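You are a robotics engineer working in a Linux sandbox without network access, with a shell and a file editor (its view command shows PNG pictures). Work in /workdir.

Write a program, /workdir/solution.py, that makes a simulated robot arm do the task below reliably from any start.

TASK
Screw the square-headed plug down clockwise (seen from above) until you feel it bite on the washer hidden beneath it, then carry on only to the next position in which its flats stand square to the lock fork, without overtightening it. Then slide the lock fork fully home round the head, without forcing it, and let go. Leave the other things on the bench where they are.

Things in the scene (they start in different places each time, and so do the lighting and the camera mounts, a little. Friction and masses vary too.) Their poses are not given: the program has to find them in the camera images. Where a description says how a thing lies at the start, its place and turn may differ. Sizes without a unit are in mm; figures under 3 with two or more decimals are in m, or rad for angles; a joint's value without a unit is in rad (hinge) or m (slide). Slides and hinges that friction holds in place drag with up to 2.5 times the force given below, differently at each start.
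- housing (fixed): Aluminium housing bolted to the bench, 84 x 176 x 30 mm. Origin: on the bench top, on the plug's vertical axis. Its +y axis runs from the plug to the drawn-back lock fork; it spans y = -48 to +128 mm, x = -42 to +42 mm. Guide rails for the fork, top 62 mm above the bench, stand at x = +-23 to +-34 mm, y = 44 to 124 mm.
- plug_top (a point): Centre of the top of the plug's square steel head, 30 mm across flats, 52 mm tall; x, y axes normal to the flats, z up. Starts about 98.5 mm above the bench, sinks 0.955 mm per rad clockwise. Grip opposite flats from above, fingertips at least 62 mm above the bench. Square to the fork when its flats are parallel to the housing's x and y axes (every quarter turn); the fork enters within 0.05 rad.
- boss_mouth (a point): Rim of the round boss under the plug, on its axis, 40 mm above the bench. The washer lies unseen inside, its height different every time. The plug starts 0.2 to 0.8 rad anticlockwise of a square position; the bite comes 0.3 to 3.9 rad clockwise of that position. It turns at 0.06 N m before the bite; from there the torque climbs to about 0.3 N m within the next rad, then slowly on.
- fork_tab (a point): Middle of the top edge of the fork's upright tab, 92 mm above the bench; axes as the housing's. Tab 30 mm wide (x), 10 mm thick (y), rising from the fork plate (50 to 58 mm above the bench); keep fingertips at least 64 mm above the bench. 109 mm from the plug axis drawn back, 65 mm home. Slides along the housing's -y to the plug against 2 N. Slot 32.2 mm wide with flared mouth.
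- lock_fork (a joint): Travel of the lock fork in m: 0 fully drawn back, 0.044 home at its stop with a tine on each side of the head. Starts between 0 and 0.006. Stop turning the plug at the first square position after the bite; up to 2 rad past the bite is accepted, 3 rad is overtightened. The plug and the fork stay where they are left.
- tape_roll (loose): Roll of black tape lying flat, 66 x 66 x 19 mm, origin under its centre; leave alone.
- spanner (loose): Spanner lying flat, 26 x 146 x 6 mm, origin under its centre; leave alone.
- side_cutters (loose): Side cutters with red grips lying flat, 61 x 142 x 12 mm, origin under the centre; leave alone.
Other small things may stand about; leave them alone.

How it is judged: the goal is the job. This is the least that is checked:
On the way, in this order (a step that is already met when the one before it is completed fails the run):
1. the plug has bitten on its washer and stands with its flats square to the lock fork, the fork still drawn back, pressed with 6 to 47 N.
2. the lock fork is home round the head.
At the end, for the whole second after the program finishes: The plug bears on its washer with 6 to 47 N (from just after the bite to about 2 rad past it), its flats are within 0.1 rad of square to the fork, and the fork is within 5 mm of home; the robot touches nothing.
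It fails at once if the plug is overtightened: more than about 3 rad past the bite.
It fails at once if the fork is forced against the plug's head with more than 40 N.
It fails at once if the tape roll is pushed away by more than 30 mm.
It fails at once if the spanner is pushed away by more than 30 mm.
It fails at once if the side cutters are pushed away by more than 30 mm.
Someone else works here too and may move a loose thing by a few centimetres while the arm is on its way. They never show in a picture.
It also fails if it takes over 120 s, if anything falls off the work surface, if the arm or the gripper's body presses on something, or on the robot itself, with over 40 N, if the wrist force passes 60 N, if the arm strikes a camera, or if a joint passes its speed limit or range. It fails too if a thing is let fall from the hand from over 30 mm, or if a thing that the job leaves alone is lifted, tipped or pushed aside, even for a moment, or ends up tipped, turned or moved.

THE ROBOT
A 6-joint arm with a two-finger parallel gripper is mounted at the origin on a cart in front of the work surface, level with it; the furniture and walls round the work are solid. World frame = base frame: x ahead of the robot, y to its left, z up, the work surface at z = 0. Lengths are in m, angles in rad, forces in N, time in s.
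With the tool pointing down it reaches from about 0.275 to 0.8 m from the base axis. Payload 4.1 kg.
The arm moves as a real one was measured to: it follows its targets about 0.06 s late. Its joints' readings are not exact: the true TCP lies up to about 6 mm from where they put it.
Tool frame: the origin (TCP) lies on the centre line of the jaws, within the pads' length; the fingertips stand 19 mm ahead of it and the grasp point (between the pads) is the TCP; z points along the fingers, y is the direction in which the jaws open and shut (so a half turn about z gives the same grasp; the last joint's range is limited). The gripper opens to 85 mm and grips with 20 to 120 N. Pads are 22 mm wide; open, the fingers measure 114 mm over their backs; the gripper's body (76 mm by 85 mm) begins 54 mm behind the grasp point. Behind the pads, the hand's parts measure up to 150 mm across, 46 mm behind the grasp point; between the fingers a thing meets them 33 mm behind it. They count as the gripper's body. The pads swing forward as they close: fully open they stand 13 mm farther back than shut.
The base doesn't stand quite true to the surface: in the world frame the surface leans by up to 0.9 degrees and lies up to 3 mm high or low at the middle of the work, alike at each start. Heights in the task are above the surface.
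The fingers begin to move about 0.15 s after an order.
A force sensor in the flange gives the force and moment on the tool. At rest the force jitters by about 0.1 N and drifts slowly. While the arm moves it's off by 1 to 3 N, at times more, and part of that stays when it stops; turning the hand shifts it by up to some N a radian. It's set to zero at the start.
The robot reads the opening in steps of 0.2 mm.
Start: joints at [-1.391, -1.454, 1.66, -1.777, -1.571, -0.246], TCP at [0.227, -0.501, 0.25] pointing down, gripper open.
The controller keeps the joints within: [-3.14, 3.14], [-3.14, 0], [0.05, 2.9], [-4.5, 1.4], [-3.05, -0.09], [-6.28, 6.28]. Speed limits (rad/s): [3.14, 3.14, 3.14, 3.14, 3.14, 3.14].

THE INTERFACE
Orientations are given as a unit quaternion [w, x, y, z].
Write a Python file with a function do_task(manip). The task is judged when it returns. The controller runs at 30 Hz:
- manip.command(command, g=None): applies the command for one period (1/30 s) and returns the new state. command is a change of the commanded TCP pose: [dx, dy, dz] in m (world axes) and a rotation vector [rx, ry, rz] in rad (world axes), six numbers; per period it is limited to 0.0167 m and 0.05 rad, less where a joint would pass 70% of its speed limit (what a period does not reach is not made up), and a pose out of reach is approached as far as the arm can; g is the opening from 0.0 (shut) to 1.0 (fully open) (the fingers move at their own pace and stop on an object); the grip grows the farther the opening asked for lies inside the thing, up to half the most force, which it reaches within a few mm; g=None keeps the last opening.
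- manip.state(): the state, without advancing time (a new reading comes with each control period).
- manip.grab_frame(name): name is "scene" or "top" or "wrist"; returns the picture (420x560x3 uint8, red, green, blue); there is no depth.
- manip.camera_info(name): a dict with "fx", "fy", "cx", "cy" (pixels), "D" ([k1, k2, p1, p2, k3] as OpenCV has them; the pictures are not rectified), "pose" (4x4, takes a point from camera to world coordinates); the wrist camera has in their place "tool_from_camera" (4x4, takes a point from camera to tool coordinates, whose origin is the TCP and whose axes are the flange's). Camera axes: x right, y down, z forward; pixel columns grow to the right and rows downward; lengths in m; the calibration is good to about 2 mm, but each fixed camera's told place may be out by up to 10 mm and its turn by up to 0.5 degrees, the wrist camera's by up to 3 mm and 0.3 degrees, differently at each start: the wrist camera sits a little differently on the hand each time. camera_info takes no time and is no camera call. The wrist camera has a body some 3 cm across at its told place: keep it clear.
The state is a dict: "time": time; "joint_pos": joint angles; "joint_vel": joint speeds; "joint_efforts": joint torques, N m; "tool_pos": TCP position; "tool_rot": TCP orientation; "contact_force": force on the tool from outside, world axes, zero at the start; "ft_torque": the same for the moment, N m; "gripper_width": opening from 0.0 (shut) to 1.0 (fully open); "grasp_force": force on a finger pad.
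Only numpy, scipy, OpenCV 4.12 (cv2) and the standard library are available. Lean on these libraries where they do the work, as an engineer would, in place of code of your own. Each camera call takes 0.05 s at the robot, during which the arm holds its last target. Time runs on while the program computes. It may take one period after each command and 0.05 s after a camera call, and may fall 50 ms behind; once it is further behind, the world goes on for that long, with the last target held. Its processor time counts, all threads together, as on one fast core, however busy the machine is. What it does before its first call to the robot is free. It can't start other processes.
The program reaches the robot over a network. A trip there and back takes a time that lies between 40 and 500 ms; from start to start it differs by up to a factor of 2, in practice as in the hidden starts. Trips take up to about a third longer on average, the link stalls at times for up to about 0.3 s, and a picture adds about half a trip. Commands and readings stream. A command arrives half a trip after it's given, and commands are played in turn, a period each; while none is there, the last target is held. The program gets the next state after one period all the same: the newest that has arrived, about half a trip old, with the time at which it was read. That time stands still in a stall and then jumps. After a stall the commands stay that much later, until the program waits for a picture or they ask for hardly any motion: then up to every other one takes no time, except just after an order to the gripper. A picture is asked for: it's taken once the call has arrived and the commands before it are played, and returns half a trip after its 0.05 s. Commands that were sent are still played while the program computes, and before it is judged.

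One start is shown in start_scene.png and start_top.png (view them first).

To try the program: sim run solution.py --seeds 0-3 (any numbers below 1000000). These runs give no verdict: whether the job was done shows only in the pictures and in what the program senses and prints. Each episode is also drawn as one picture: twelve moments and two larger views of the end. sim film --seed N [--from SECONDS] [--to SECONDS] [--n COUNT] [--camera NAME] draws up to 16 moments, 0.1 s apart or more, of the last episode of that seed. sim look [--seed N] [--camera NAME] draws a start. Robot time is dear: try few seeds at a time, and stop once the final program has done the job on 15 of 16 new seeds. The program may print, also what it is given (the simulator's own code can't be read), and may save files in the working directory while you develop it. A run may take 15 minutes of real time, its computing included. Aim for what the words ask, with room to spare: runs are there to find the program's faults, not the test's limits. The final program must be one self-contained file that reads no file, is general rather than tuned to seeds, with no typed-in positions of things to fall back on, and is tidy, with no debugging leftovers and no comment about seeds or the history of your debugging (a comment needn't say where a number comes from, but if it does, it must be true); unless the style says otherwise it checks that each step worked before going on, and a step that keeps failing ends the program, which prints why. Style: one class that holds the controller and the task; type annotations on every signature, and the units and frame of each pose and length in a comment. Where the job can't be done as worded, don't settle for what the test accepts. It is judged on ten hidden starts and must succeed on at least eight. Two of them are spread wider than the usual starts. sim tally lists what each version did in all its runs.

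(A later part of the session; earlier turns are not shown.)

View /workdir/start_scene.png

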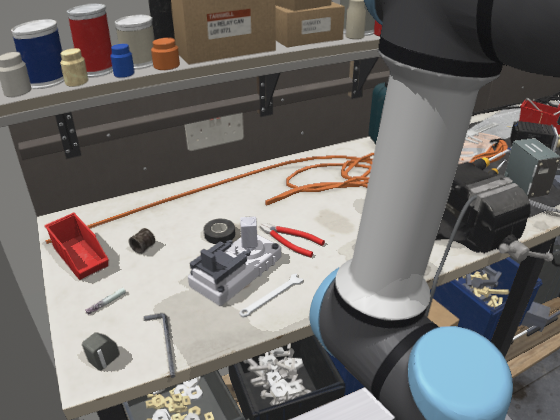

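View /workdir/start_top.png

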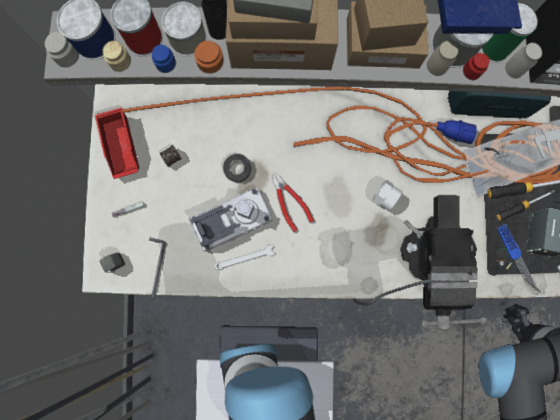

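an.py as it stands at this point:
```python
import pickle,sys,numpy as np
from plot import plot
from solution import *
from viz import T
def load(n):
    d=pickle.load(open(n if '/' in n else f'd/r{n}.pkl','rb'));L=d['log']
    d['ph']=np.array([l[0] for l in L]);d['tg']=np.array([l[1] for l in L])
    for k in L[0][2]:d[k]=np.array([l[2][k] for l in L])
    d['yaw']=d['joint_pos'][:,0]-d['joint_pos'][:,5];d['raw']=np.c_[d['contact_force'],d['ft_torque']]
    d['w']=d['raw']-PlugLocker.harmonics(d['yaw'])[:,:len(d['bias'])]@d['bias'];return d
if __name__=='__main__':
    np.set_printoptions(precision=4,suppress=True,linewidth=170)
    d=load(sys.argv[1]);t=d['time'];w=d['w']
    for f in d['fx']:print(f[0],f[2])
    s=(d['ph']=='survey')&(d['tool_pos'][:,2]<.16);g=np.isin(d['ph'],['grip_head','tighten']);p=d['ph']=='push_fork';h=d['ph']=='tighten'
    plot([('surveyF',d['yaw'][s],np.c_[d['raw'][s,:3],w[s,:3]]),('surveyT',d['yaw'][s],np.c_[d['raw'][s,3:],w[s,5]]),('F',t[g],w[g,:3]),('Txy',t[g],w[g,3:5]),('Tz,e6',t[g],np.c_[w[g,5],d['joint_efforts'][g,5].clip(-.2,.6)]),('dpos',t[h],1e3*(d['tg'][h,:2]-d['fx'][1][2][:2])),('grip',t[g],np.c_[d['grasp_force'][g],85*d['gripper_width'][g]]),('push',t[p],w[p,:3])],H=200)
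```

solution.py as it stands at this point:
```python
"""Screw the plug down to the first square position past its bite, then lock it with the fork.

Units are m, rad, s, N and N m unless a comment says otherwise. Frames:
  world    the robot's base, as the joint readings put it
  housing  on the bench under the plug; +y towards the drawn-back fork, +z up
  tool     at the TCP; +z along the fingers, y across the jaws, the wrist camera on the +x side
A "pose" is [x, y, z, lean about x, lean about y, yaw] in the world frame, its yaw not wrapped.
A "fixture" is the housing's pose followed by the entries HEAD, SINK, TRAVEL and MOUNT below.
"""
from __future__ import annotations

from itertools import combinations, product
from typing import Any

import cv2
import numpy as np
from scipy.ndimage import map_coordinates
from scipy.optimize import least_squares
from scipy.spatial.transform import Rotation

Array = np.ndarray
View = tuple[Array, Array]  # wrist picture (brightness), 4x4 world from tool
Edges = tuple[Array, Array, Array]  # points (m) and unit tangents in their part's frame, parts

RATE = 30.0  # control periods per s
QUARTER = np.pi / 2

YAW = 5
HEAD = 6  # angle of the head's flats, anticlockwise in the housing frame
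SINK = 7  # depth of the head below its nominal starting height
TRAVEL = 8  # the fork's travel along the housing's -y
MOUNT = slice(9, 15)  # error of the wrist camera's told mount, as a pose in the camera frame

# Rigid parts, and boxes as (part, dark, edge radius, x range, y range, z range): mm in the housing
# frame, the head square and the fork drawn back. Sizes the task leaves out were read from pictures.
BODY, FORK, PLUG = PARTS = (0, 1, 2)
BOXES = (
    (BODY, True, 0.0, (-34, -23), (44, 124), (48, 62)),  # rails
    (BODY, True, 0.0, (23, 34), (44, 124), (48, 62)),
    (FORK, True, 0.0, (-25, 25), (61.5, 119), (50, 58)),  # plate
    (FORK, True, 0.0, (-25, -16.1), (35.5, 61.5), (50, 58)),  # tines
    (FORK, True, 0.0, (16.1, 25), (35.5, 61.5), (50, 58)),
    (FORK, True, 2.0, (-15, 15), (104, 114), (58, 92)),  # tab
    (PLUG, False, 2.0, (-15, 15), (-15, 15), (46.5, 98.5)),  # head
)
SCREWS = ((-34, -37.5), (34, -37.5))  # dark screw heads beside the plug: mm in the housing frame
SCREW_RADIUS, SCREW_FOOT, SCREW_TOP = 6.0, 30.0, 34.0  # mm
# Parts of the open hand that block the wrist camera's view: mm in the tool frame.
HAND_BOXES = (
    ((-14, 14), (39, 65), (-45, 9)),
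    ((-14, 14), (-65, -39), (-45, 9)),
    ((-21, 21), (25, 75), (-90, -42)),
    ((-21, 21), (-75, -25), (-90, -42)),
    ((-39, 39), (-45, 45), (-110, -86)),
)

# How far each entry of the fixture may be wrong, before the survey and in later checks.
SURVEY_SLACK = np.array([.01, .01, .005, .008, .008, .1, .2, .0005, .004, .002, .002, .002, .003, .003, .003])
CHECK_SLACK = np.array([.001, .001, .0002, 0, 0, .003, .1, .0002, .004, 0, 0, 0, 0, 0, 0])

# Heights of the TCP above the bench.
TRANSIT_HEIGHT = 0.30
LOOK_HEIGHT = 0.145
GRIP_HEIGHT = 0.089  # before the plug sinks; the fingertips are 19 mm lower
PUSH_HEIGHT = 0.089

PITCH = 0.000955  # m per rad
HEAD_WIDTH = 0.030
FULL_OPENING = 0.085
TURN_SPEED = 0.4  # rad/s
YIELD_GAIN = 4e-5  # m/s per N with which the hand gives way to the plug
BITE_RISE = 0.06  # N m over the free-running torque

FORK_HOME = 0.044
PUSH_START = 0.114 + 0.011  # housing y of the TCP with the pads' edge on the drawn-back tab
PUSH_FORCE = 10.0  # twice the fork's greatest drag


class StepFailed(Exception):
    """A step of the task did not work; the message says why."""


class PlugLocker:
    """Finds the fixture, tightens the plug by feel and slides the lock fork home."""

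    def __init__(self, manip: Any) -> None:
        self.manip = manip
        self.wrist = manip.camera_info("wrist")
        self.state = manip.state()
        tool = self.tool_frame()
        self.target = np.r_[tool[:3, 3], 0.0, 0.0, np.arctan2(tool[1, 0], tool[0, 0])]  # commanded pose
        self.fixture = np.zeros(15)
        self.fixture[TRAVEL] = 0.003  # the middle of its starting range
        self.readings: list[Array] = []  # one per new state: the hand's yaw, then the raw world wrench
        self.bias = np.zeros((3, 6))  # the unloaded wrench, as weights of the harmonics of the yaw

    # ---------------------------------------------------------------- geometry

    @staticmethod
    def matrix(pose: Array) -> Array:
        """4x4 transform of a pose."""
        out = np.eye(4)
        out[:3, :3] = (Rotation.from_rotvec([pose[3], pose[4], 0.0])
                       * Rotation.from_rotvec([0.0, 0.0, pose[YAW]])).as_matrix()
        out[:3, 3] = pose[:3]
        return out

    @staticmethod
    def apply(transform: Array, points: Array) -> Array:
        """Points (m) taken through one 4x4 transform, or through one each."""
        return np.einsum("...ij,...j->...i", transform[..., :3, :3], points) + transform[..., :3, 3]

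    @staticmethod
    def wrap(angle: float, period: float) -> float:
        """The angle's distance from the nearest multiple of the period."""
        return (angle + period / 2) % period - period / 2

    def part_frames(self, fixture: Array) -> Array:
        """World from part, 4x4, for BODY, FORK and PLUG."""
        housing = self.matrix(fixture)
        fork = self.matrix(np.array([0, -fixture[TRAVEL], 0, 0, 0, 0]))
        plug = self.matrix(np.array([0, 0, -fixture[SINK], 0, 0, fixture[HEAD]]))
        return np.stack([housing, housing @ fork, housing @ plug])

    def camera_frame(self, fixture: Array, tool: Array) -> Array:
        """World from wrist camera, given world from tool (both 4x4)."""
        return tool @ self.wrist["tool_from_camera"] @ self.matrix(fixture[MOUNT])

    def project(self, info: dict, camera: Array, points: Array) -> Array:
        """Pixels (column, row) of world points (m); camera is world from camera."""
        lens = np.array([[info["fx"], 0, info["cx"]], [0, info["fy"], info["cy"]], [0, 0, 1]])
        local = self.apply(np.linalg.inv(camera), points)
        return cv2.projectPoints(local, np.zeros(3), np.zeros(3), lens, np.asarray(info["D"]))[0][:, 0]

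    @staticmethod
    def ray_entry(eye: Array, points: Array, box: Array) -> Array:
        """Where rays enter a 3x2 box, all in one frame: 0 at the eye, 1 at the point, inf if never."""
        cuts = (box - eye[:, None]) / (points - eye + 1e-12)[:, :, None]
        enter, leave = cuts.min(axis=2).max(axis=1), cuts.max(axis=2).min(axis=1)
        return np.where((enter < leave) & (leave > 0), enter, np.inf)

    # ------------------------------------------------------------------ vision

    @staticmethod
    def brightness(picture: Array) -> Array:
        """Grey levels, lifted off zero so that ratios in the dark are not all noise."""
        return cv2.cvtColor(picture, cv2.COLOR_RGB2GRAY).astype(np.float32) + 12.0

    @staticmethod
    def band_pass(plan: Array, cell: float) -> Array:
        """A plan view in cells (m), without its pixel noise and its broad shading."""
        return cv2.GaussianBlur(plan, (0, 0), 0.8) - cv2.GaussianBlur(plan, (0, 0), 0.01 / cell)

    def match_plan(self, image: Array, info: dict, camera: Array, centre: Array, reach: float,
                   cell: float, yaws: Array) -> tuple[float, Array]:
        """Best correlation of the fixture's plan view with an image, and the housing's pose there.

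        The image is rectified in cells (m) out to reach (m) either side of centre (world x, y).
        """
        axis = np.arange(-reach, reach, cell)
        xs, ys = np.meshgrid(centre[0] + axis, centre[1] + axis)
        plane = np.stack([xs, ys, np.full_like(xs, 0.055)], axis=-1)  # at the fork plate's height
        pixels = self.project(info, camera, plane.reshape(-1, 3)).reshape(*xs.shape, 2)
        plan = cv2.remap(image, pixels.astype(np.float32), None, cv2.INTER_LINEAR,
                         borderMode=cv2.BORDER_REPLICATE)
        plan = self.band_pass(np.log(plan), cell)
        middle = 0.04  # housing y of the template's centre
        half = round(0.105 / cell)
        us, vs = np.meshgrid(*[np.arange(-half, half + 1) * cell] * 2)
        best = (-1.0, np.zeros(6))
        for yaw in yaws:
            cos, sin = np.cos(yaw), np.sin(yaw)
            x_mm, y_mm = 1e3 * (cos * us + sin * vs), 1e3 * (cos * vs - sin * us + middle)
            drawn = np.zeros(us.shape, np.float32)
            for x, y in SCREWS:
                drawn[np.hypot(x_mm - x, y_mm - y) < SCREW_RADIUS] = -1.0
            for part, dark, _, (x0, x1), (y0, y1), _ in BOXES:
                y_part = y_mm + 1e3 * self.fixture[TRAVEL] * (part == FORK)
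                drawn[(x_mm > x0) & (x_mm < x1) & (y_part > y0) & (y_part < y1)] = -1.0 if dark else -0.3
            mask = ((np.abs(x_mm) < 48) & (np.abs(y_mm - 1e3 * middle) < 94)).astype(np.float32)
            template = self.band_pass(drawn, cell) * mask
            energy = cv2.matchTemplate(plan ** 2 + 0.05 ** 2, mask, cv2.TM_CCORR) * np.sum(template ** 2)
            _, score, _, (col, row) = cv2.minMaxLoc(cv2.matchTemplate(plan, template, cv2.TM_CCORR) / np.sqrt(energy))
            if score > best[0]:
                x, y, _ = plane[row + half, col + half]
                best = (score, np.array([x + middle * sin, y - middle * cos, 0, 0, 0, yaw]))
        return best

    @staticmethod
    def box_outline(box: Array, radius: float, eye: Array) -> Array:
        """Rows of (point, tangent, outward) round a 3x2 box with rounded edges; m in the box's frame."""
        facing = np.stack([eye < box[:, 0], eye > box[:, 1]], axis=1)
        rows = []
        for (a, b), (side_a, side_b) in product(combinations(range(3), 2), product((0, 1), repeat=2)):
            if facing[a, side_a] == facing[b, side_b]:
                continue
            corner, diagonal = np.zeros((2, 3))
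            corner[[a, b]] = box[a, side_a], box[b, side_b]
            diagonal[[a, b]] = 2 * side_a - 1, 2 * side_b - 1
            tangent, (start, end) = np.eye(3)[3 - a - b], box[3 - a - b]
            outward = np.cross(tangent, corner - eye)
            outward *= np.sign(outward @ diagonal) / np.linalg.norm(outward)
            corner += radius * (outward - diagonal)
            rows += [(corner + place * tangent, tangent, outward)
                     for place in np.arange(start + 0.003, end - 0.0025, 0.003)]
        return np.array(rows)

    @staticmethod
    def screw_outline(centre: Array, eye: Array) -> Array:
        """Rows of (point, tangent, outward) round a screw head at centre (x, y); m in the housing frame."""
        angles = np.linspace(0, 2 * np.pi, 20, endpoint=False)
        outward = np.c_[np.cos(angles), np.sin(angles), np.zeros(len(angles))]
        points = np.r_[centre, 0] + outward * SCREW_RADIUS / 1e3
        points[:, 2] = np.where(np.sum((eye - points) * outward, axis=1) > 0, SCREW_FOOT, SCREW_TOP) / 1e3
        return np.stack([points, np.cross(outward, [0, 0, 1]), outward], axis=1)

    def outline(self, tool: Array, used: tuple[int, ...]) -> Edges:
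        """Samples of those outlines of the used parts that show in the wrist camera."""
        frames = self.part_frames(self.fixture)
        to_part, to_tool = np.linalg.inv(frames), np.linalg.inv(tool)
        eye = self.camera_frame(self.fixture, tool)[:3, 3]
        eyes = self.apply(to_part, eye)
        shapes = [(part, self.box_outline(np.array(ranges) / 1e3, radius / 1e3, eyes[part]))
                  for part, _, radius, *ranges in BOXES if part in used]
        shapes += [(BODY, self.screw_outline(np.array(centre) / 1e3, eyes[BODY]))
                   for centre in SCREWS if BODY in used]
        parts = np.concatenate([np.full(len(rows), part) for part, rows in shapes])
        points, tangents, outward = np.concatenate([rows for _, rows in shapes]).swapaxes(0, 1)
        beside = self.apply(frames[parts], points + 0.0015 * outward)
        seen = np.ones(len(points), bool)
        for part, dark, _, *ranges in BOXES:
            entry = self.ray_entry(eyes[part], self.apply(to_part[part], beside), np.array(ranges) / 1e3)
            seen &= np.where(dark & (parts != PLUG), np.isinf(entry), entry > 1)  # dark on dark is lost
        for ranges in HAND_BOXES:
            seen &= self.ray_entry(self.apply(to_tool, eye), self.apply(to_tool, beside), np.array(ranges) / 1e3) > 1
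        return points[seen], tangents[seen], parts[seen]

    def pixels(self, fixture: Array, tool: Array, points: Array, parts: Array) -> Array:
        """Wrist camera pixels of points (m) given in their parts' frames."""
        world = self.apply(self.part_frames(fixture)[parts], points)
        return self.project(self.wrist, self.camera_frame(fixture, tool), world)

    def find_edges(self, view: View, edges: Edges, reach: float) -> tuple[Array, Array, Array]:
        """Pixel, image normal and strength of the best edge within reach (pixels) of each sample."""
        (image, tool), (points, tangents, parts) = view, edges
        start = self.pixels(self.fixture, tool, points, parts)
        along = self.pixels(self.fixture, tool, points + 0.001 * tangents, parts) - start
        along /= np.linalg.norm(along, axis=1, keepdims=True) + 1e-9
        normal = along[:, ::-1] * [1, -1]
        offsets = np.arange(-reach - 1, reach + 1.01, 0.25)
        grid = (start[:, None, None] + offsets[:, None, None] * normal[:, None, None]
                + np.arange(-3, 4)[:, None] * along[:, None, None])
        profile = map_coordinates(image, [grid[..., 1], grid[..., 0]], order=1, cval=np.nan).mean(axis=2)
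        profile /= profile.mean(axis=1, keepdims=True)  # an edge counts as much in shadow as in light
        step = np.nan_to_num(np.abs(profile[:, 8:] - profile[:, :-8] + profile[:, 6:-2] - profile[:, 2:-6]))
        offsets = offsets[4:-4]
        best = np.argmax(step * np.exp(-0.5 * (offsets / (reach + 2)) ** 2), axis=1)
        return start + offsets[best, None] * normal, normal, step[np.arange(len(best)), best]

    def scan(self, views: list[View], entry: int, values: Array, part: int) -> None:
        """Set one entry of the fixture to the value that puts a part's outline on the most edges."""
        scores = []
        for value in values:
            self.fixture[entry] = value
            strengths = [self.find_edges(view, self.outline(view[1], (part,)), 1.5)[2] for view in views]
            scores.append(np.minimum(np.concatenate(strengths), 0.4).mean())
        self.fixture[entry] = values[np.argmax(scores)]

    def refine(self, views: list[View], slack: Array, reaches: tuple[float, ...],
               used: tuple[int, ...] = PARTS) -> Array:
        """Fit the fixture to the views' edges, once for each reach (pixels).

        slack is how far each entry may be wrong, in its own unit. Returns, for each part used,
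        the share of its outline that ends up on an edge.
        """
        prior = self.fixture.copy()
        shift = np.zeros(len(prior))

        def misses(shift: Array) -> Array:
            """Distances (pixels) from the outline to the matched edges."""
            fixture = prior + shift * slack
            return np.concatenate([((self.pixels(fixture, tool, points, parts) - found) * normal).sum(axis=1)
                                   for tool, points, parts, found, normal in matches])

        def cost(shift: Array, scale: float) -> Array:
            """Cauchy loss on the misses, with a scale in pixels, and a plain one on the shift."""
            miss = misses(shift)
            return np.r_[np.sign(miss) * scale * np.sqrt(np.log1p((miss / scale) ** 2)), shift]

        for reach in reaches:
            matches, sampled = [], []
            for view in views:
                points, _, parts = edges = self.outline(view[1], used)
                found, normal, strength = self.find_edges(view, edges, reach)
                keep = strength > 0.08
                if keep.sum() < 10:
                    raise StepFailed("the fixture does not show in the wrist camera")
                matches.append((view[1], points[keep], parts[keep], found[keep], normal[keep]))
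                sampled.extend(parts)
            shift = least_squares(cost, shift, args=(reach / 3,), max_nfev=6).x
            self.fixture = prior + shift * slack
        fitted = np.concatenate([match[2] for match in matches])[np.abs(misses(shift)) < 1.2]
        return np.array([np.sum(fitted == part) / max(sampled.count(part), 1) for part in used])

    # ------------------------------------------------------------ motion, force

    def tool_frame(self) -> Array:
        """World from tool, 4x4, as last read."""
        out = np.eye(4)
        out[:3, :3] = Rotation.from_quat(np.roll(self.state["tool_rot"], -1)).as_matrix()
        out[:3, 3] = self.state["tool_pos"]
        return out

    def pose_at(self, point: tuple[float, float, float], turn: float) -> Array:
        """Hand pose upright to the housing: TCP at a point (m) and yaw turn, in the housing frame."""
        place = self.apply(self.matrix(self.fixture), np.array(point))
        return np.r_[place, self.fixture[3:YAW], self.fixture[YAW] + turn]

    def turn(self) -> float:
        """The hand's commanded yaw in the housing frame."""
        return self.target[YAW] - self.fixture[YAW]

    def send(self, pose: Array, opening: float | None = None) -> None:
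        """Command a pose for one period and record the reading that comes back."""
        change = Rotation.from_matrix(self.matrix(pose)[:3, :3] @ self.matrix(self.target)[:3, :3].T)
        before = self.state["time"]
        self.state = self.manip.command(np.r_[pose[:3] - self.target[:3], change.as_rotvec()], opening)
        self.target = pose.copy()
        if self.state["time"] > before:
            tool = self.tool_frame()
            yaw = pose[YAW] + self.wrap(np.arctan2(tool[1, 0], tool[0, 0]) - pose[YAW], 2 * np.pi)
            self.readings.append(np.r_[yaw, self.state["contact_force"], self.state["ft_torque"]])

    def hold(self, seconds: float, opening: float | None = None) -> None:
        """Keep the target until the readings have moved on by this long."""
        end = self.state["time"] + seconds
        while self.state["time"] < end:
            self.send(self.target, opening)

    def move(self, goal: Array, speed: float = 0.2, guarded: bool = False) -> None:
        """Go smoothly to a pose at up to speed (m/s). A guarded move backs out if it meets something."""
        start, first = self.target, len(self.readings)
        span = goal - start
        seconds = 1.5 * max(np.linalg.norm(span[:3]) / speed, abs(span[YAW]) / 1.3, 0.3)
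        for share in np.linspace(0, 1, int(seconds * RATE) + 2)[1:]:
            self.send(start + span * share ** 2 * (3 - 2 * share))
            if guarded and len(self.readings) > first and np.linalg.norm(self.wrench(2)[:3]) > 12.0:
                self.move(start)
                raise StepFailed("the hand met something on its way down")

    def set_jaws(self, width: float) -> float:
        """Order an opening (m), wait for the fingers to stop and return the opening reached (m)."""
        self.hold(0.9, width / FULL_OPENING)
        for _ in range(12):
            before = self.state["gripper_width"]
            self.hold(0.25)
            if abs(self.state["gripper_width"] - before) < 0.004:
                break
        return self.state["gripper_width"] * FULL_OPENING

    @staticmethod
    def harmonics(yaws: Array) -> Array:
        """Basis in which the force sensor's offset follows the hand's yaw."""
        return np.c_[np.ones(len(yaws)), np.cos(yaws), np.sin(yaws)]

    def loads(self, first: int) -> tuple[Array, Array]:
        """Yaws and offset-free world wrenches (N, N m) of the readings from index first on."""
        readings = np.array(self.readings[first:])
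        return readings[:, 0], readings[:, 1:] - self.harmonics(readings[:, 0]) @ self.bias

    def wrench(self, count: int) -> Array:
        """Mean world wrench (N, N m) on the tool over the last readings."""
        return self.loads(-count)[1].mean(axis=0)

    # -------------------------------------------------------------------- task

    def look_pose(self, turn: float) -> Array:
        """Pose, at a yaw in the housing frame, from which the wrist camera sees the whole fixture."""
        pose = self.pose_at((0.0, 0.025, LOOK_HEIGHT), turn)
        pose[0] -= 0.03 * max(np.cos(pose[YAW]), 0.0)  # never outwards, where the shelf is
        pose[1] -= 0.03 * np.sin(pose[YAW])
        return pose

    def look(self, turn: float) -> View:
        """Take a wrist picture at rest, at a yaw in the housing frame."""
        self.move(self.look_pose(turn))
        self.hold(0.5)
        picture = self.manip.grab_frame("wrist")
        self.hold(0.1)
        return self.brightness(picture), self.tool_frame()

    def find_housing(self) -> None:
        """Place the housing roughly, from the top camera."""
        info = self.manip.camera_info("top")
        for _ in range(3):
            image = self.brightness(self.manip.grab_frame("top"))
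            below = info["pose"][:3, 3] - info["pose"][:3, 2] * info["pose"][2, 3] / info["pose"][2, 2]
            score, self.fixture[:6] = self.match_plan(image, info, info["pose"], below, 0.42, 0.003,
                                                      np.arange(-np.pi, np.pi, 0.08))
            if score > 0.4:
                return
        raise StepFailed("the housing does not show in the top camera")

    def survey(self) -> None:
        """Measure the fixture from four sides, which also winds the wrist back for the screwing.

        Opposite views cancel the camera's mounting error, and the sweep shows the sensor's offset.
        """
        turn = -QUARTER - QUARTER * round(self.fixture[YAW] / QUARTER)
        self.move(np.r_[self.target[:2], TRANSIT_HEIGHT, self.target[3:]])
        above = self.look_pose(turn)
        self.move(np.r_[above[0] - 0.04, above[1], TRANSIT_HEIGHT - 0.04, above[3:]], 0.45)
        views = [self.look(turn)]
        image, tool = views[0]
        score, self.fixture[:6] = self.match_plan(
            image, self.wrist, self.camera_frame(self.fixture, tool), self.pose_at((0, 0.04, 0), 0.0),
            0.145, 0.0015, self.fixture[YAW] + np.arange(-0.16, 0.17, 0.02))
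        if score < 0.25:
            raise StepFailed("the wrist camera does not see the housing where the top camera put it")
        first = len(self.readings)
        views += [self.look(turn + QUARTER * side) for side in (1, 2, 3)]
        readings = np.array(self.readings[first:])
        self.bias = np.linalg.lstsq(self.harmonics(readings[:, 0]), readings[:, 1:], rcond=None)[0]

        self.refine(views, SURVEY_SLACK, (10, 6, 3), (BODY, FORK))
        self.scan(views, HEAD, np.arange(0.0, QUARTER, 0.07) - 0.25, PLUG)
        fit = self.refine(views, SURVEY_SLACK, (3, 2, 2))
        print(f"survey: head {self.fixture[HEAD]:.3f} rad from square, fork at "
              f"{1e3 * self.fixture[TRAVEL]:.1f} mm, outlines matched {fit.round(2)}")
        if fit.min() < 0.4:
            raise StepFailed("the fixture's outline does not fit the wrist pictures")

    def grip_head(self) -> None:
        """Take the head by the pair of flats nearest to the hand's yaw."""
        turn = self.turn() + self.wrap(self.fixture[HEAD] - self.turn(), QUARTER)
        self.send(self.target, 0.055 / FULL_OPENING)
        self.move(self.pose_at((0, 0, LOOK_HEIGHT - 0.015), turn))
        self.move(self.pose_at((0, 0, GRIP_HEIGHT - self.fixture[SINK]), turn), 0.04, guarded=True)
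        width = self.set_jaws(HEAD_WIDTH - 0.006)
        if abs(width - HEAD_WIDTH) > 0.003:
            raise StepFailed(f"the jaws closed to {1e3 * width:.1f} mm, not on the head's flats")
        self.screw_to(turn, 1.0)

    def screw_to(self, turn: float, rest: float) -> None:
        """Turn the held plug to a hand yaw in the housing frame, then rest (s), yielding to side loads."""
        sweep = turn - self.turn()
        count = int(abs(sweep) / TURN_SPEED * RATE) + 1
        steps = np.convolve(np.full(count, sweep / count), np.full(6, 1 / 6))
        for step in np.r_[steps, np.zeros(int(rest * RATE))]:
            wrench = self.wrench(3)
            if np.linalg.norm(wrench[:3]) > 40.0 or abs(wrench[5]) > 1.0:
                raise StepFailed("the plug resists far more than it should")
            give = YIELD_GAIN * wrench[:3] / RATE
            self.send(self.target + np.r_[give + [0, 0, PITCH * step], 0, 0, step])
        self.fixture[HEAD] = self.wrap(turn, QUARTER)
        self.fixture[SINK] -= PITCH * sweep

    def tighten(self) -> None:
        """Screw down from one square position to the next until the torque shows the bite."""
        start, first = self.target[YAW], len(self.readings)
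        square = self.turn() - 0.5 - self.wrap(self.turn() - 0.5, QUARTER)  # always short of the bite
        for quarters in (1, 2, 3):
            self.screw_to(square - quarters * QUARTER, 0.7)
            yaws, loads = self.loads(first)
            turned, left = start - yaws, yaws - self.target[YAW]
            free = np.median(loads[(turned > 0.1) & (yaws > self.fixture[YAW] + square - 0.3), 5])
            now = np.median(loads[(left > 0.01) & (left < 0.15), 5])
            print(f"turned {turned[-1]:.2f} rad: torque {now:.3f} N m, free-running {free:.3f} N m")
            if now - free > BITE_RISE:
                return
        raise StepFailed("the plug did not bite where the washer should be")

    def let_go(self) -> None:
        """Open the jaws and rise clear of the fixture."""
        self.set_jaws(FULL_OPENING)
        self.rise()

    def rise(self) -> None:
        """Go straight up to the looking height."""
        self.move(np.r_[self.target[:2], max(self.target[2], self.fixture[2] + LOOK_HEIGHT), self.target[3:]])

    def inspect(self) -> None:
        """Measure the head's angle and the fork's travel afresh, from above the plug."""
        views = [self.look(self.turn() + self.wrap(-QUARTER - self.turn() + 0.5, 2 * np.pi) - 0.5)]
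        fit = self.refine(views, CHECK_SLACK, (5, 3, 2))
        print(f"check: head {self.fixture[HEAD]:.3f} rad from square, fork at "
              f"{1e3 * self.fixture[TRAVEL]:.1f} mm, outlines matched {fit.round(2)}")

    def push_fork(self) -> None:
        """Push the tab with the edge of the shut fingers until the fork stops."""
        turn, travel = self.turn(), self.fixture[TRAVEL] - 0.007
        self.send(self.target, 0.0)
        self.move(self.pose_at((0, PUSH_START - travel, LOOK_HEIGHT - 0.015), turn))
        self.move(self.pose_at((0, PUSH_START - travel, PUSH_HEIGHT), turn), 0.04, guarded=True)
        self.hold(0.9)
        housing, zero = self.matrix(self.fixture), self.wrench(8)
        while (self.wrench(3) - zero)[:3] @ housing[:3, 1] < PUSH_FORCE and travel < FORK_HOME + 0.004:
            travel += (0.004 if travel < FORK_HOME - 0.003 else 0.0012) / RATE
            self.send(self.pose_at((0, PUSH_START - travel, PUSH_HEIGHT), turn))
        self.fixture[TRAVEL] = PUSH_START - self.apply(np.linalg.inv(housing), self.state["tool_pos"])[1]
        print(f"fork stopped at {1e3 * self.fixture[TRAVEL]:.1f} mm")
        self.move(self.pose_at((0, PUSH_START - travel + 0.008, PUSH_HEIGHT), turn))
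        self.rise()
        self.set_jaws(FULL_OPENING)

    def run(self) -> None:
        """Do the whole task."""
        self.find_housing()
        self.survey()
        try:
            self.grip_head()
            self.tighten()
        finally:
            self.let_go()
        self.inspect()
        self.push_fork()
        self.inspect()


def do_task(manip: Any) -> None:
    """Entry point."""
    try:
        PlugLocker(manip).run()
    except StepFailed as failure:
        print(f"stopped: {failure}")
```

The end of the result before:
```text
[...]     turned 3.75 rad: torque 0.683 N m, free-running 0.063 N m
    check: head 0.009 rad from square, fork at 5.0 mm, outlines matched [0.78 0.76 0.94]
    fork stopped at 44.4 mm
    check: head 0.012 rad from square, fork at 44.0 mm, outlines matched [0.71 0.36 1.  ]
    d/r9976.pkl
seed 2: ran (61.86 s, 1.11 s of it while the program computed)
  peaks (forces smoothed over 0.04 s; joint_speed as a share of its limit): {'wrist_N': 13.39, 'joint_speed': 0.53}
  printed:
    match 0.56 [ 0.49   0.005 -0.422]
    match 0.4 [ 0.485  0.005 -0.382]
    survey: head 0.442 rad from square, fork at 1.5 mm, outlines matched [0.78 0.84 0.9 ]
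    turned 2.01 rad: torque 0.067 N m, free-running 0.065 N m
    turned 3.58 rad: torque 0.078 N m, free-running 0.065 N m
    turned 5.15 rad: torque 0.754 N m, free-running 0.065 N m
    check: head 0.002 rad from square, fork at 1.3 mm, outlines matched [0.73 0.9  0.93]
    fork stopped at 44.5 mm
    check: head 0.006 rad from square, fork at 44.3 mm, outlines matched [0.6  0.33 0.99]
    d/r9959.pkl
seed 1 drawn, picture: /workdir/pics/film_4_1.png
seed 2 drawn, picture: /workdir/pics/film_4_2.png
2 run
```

```bash
cd /workdir; python3 an.py 9976; cp m.png m1.png; python3 an.py 9959
```

View /workdir/m1.png

View /workdir/m.png

View /workdir/pics/film_4_2.png

```text
4 [ 0.5498  0.0811 -0.0022 -0.008   0.002   0.4657 -0.      0.      0.0064  0.0028 -0.0008 -0.0006  0.0019 -0.0016  0.0016]
4 [ 0.5498  0.0806 -0.0032  0.0002  0.0109  0.4635  0.6116 -0.0005  0.0053  0.0028 -0.0004 -0.0006  0.004  -0.0018  0.0045]
5 [ 0.5498  0.0805 -0.0032  0.0002  0.0109  0.4631  0.0087  0.0031  0.005   0.0028 -0.0004 -0.0006  0.004  -0.0018  0.0045]
6 [ 0.5497  0.0804 -0.0031  0.0002  0.0109  0.4624  0.0118  0.0031  0.044   0.0028 -0.0004 -0.0006  0.004  -0.0018  0.0045]
4 [ 0.4842  0.0062 -0.002  -0.0102  0.0091 -0.3934 -0.     -0.      0.0028  0.0004 -0.0018 -0.0008  0.0015 -0.0038  0.0011]
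4 [ 0.4841  0.0057 -0.0029 -0.0026  0.0029 -0.3951  0.4419  0.0001  0.0015  0.0006 -0.0016 -0.0009  0.0026 -0.0048  0.0025]
5 [ 0.4842  0.0058 -0.0029 -0.0026  0.0029 -0.3945  0.0021  0.005   0.0013  0.0006 -0.0016 -0.0009  0.0026 -0.0048  0.0025]
6 [ 0.484   0.0056 -0.0028 -0.0026  0.0029 -0.3979  0.0064  0.0051  0.0443  0.0006 -0.0016 -0.0009  0.0026 -0.0048  0.0025]
```

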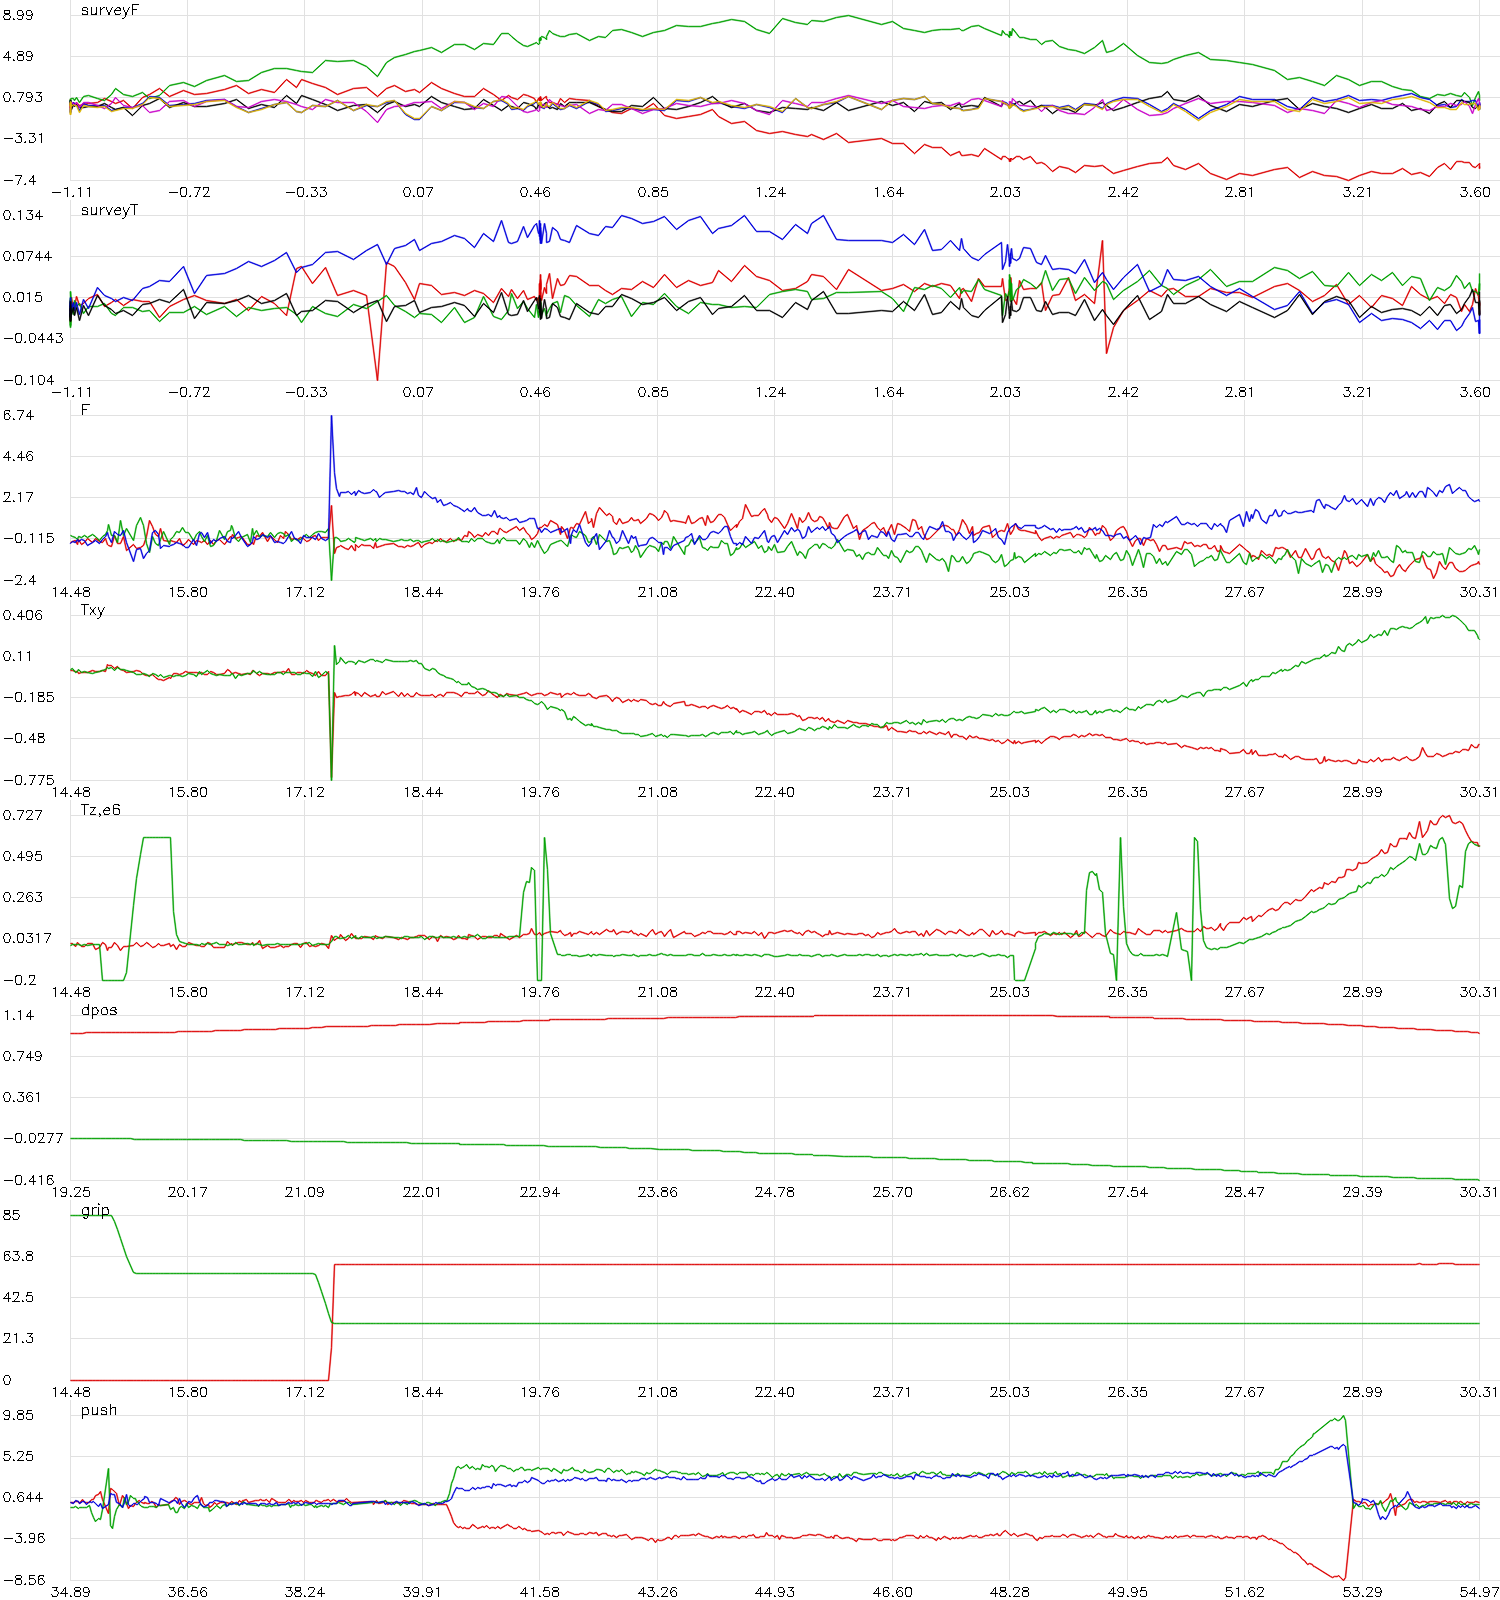

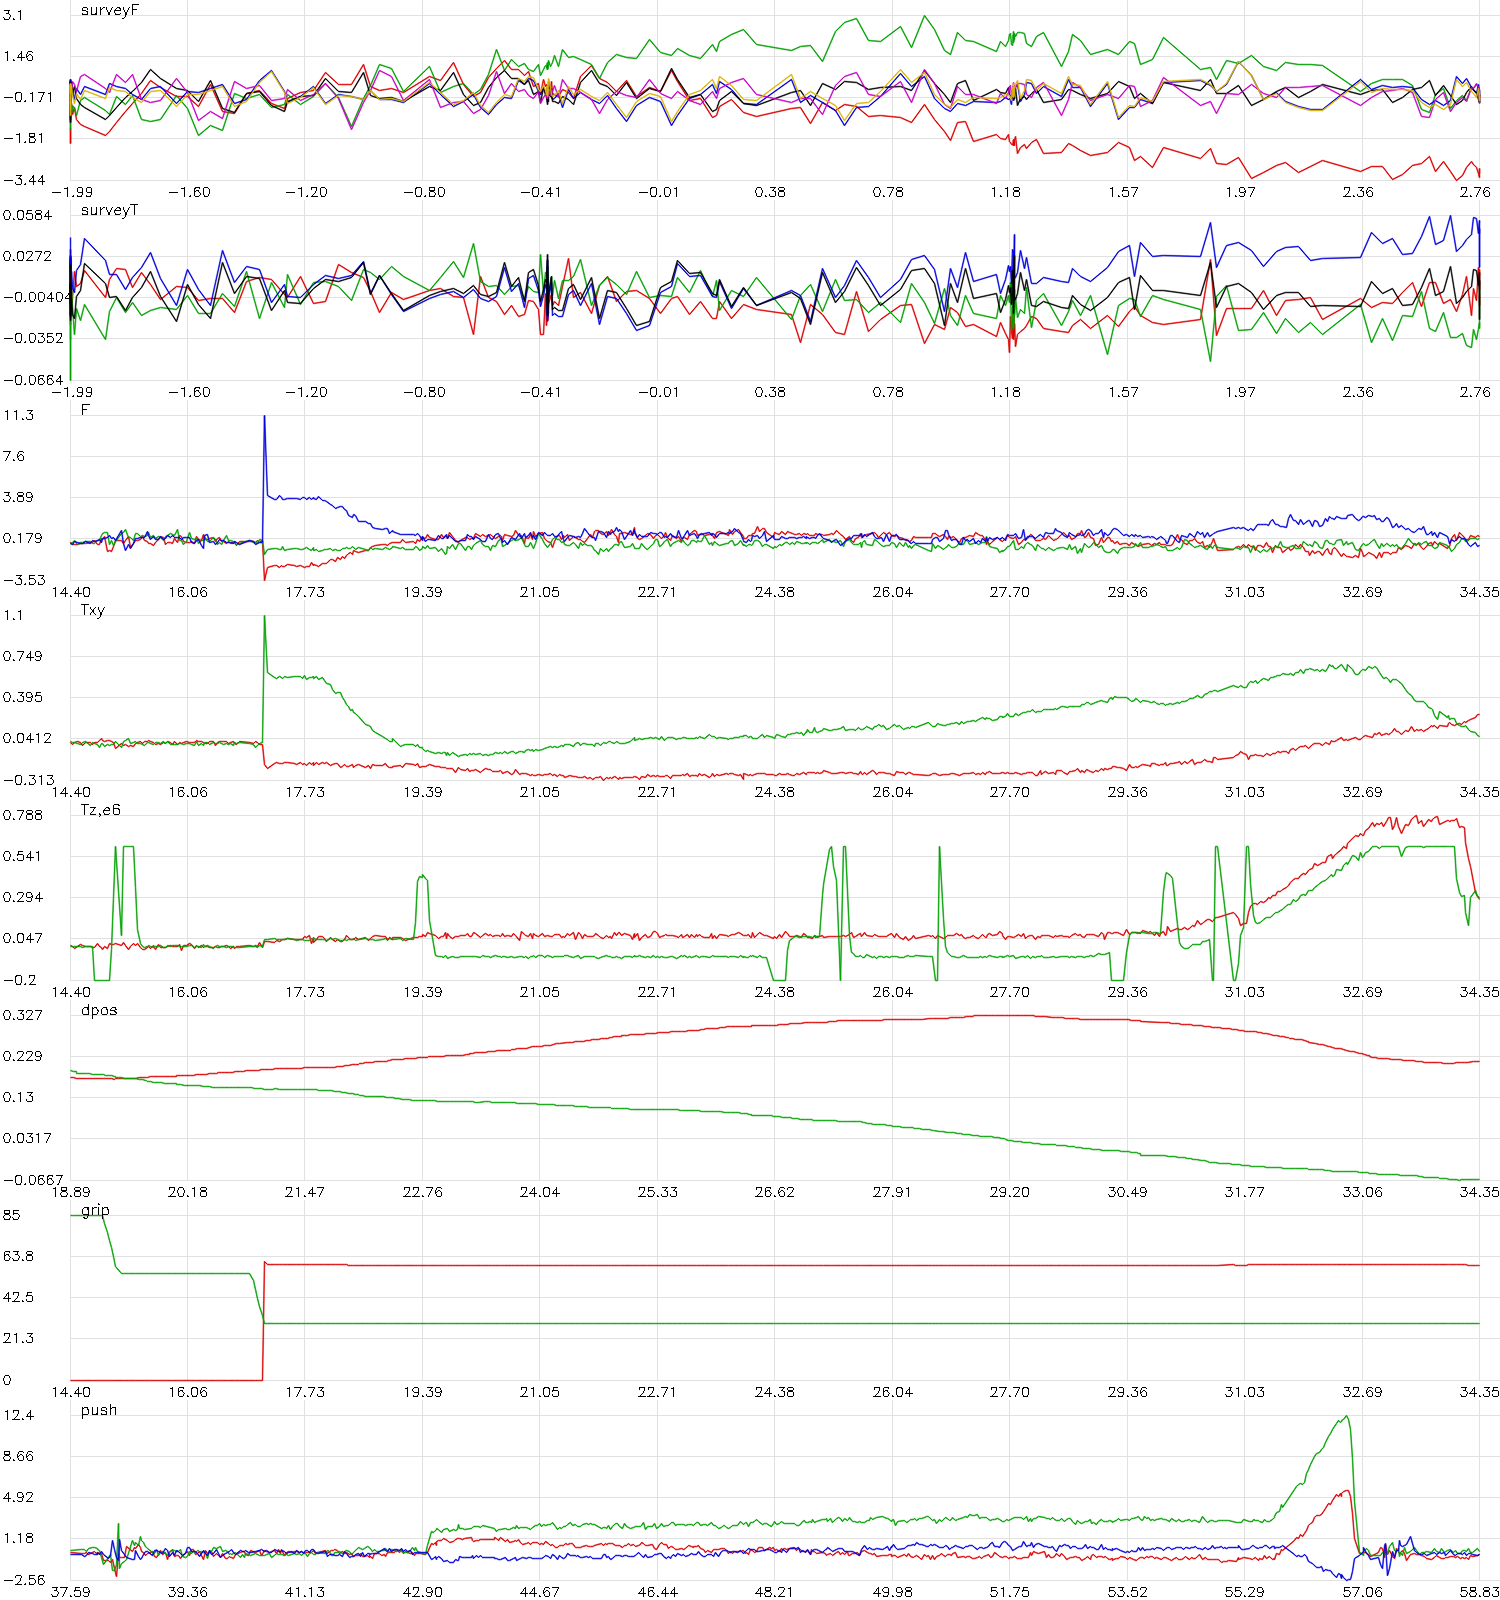

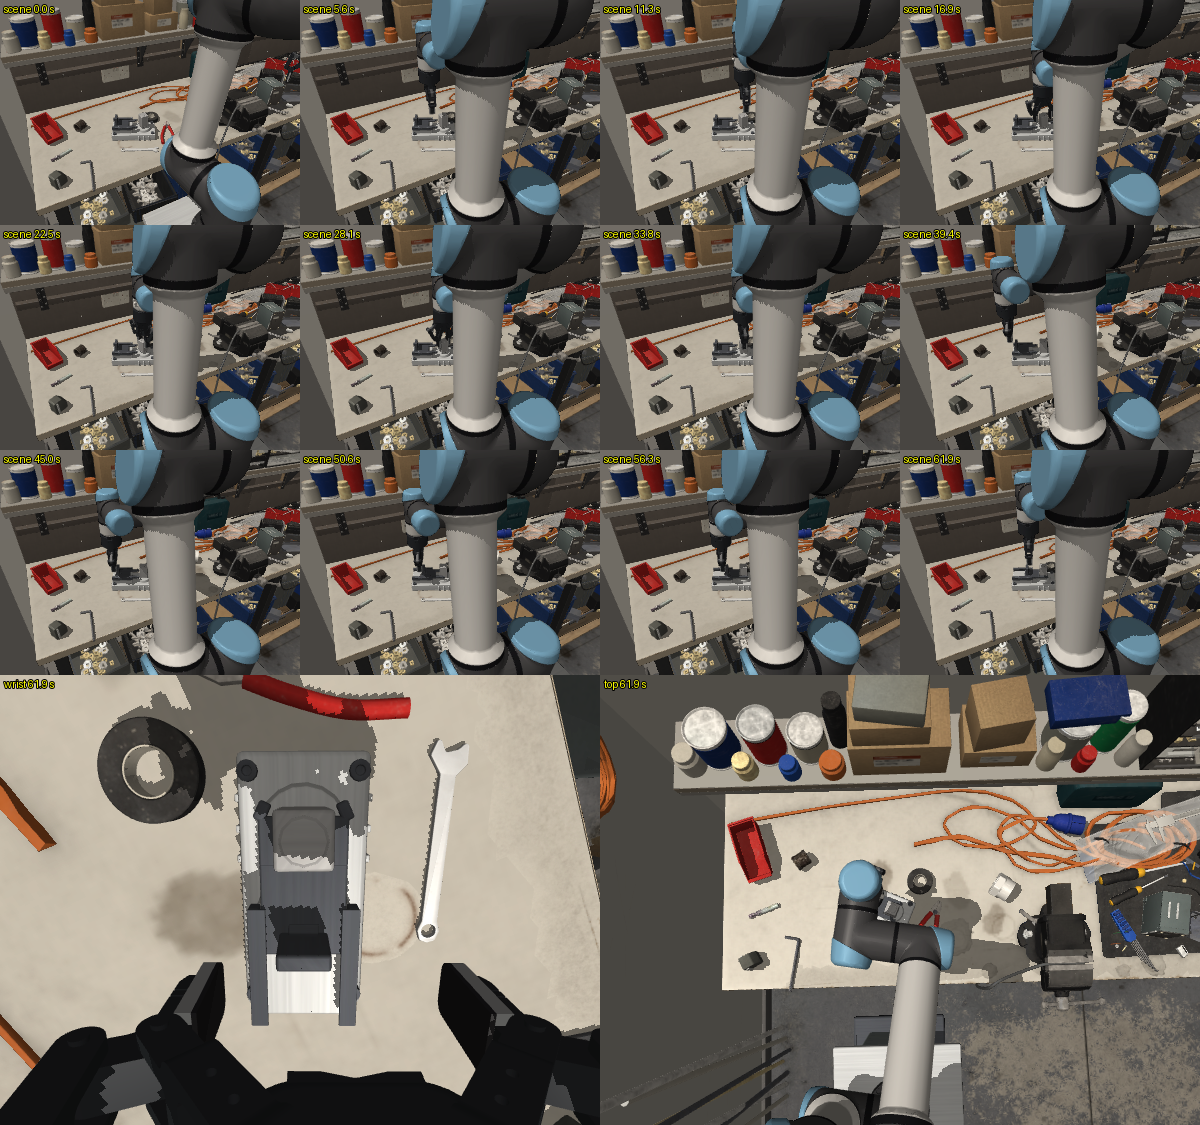

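```bash
cd /workdir; cat solution.py tail.txt > exp.py; cat >> exp.py <<'E'
def run(self):
    global TURN_SPEED
    self.find_housing();self.survey();self.grip_head();self.ph='tighten'
    t0=self.turn();TURN_SPEED=.8
    self.screw_to(t0-2.2,.3)
    for k,(a,v) in enumerate([(4.5,.15),(2.2,.15),(4.5,.6),(2.2,.6)]):
        self.ph=f's{k}';TURN_SPEED=v;self.screw_to(t0-a,.8)
    self.let_go()
Dev.run=run
E
sed -i "s#d/r%04d#d/x%04d#; s/abs(wrench\[5\]) > 1.0/abs(wrench[5]) > 1.5/" exp.py; sim run exp.py --seeds 1
cat > t2.py <<'E'
from an import *
d=load('d/x9976.pkl');y0=d['yaw'][d['ph']=='tighten'][0];P=[]
for k in range(4):
    s=d['ph']==f's{k}';P.append((str(k),y0-d['yaw'][s],d['w'][s,5]))
for n in('9976','9959'):
    e=load(n);s=e['ph']=='tighten';a=e['yaw'][s][0]-e['yaw'][s];m=a>a[-1]-2.3;P.append((n,a[m],e['w'][s,5][m]))
plot(P,H=270)
for a in np.arange(2.3,4.45,.08):
    print(round(a,2),[round(float(np.median(d['w'][(d['ph']==f's{k}')&(abs(y0-d['yaw']-a)<.04),5])),3) for k in range(4)])
E
python3 t2.py
```

View /workdir/m.png

```text
seed 1: ran (67.87 s, 0.6 s of it while the program computed)
  peaks (forces smoothed over 0.04 s; joint_speed as a share of its limit): {'wrist_N': 4.43, 'joint_speed': 0.43}
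  printed:
    match 0.54 [0.544 0.088 0.458]
    match 0.49 [0.553 0.08  0.458]
    survey: head 0.612 rad from square, fork at 5.3 mm, outlines matched [0.82 0.79 0.96]
    d/x9976.pkl
seed 1 drawn, picture: /workdir/pics/film_5_1.png
1 run
2.3 [0.056, -0.076, 0.062, -0.093]
2.38 [0.068, -0.072, 0.068, -0.069]
2.46 [0.069, -0.07, 0.069, -0.082]
2.54 [0.072, -0.079, 0.066, -0.088]
2.62 [0.086, -0.081, 0.068, -0.08]
2.7 [0.098, -0.084, 0.08, -0.087]
2.78 [0.123, -0.104, 0.115, -0.087]
2.86 [0.153, -0.117, 0.126, -0.111]
2.94 [0.183, -0.145, 0.151, -0.128]
3.02 [0.214, -0.181, 0.188, -0.173]
3.1 [0.257, -0.196, 0.223, -0.204]
3.18 [0.3, -0.236, 0.285, -0.25]
3.26 [0.336, -0.279, 0.372, -0.308]
3.34 [0.393, -0.31, 0.434, -0.364]
3.42 [0.421, -0.352, 0.521, -0.417]
3.5 [0.477, -0.386, 0.571, -0.475]
3.58 [0.502, -0.413, 0.664, -0.553]
3.66 [0.576, -0.487, 0.668, -0.557]
3.74 [0.58, -0.504, 0.779, -0.675]
3.82 [0.578, -0.533, 0.824, -0.793]
3.9 [0.593, -0.555, 0.885, -0.828]
3.98 [0.613, -0.566, 0.856, -0.81]
4.06 [0.621, -0.569, 0.884, -0.834]
4.14 [0.626, -0.552, 0.883, -0.883]
4.22 [0.601, -0.539, 0.904, -0.88]
4.3 [0.592, -0.624, 0.902, -0.908]
4.38 [0.573, -0.566, 0.923, -0.789]
```

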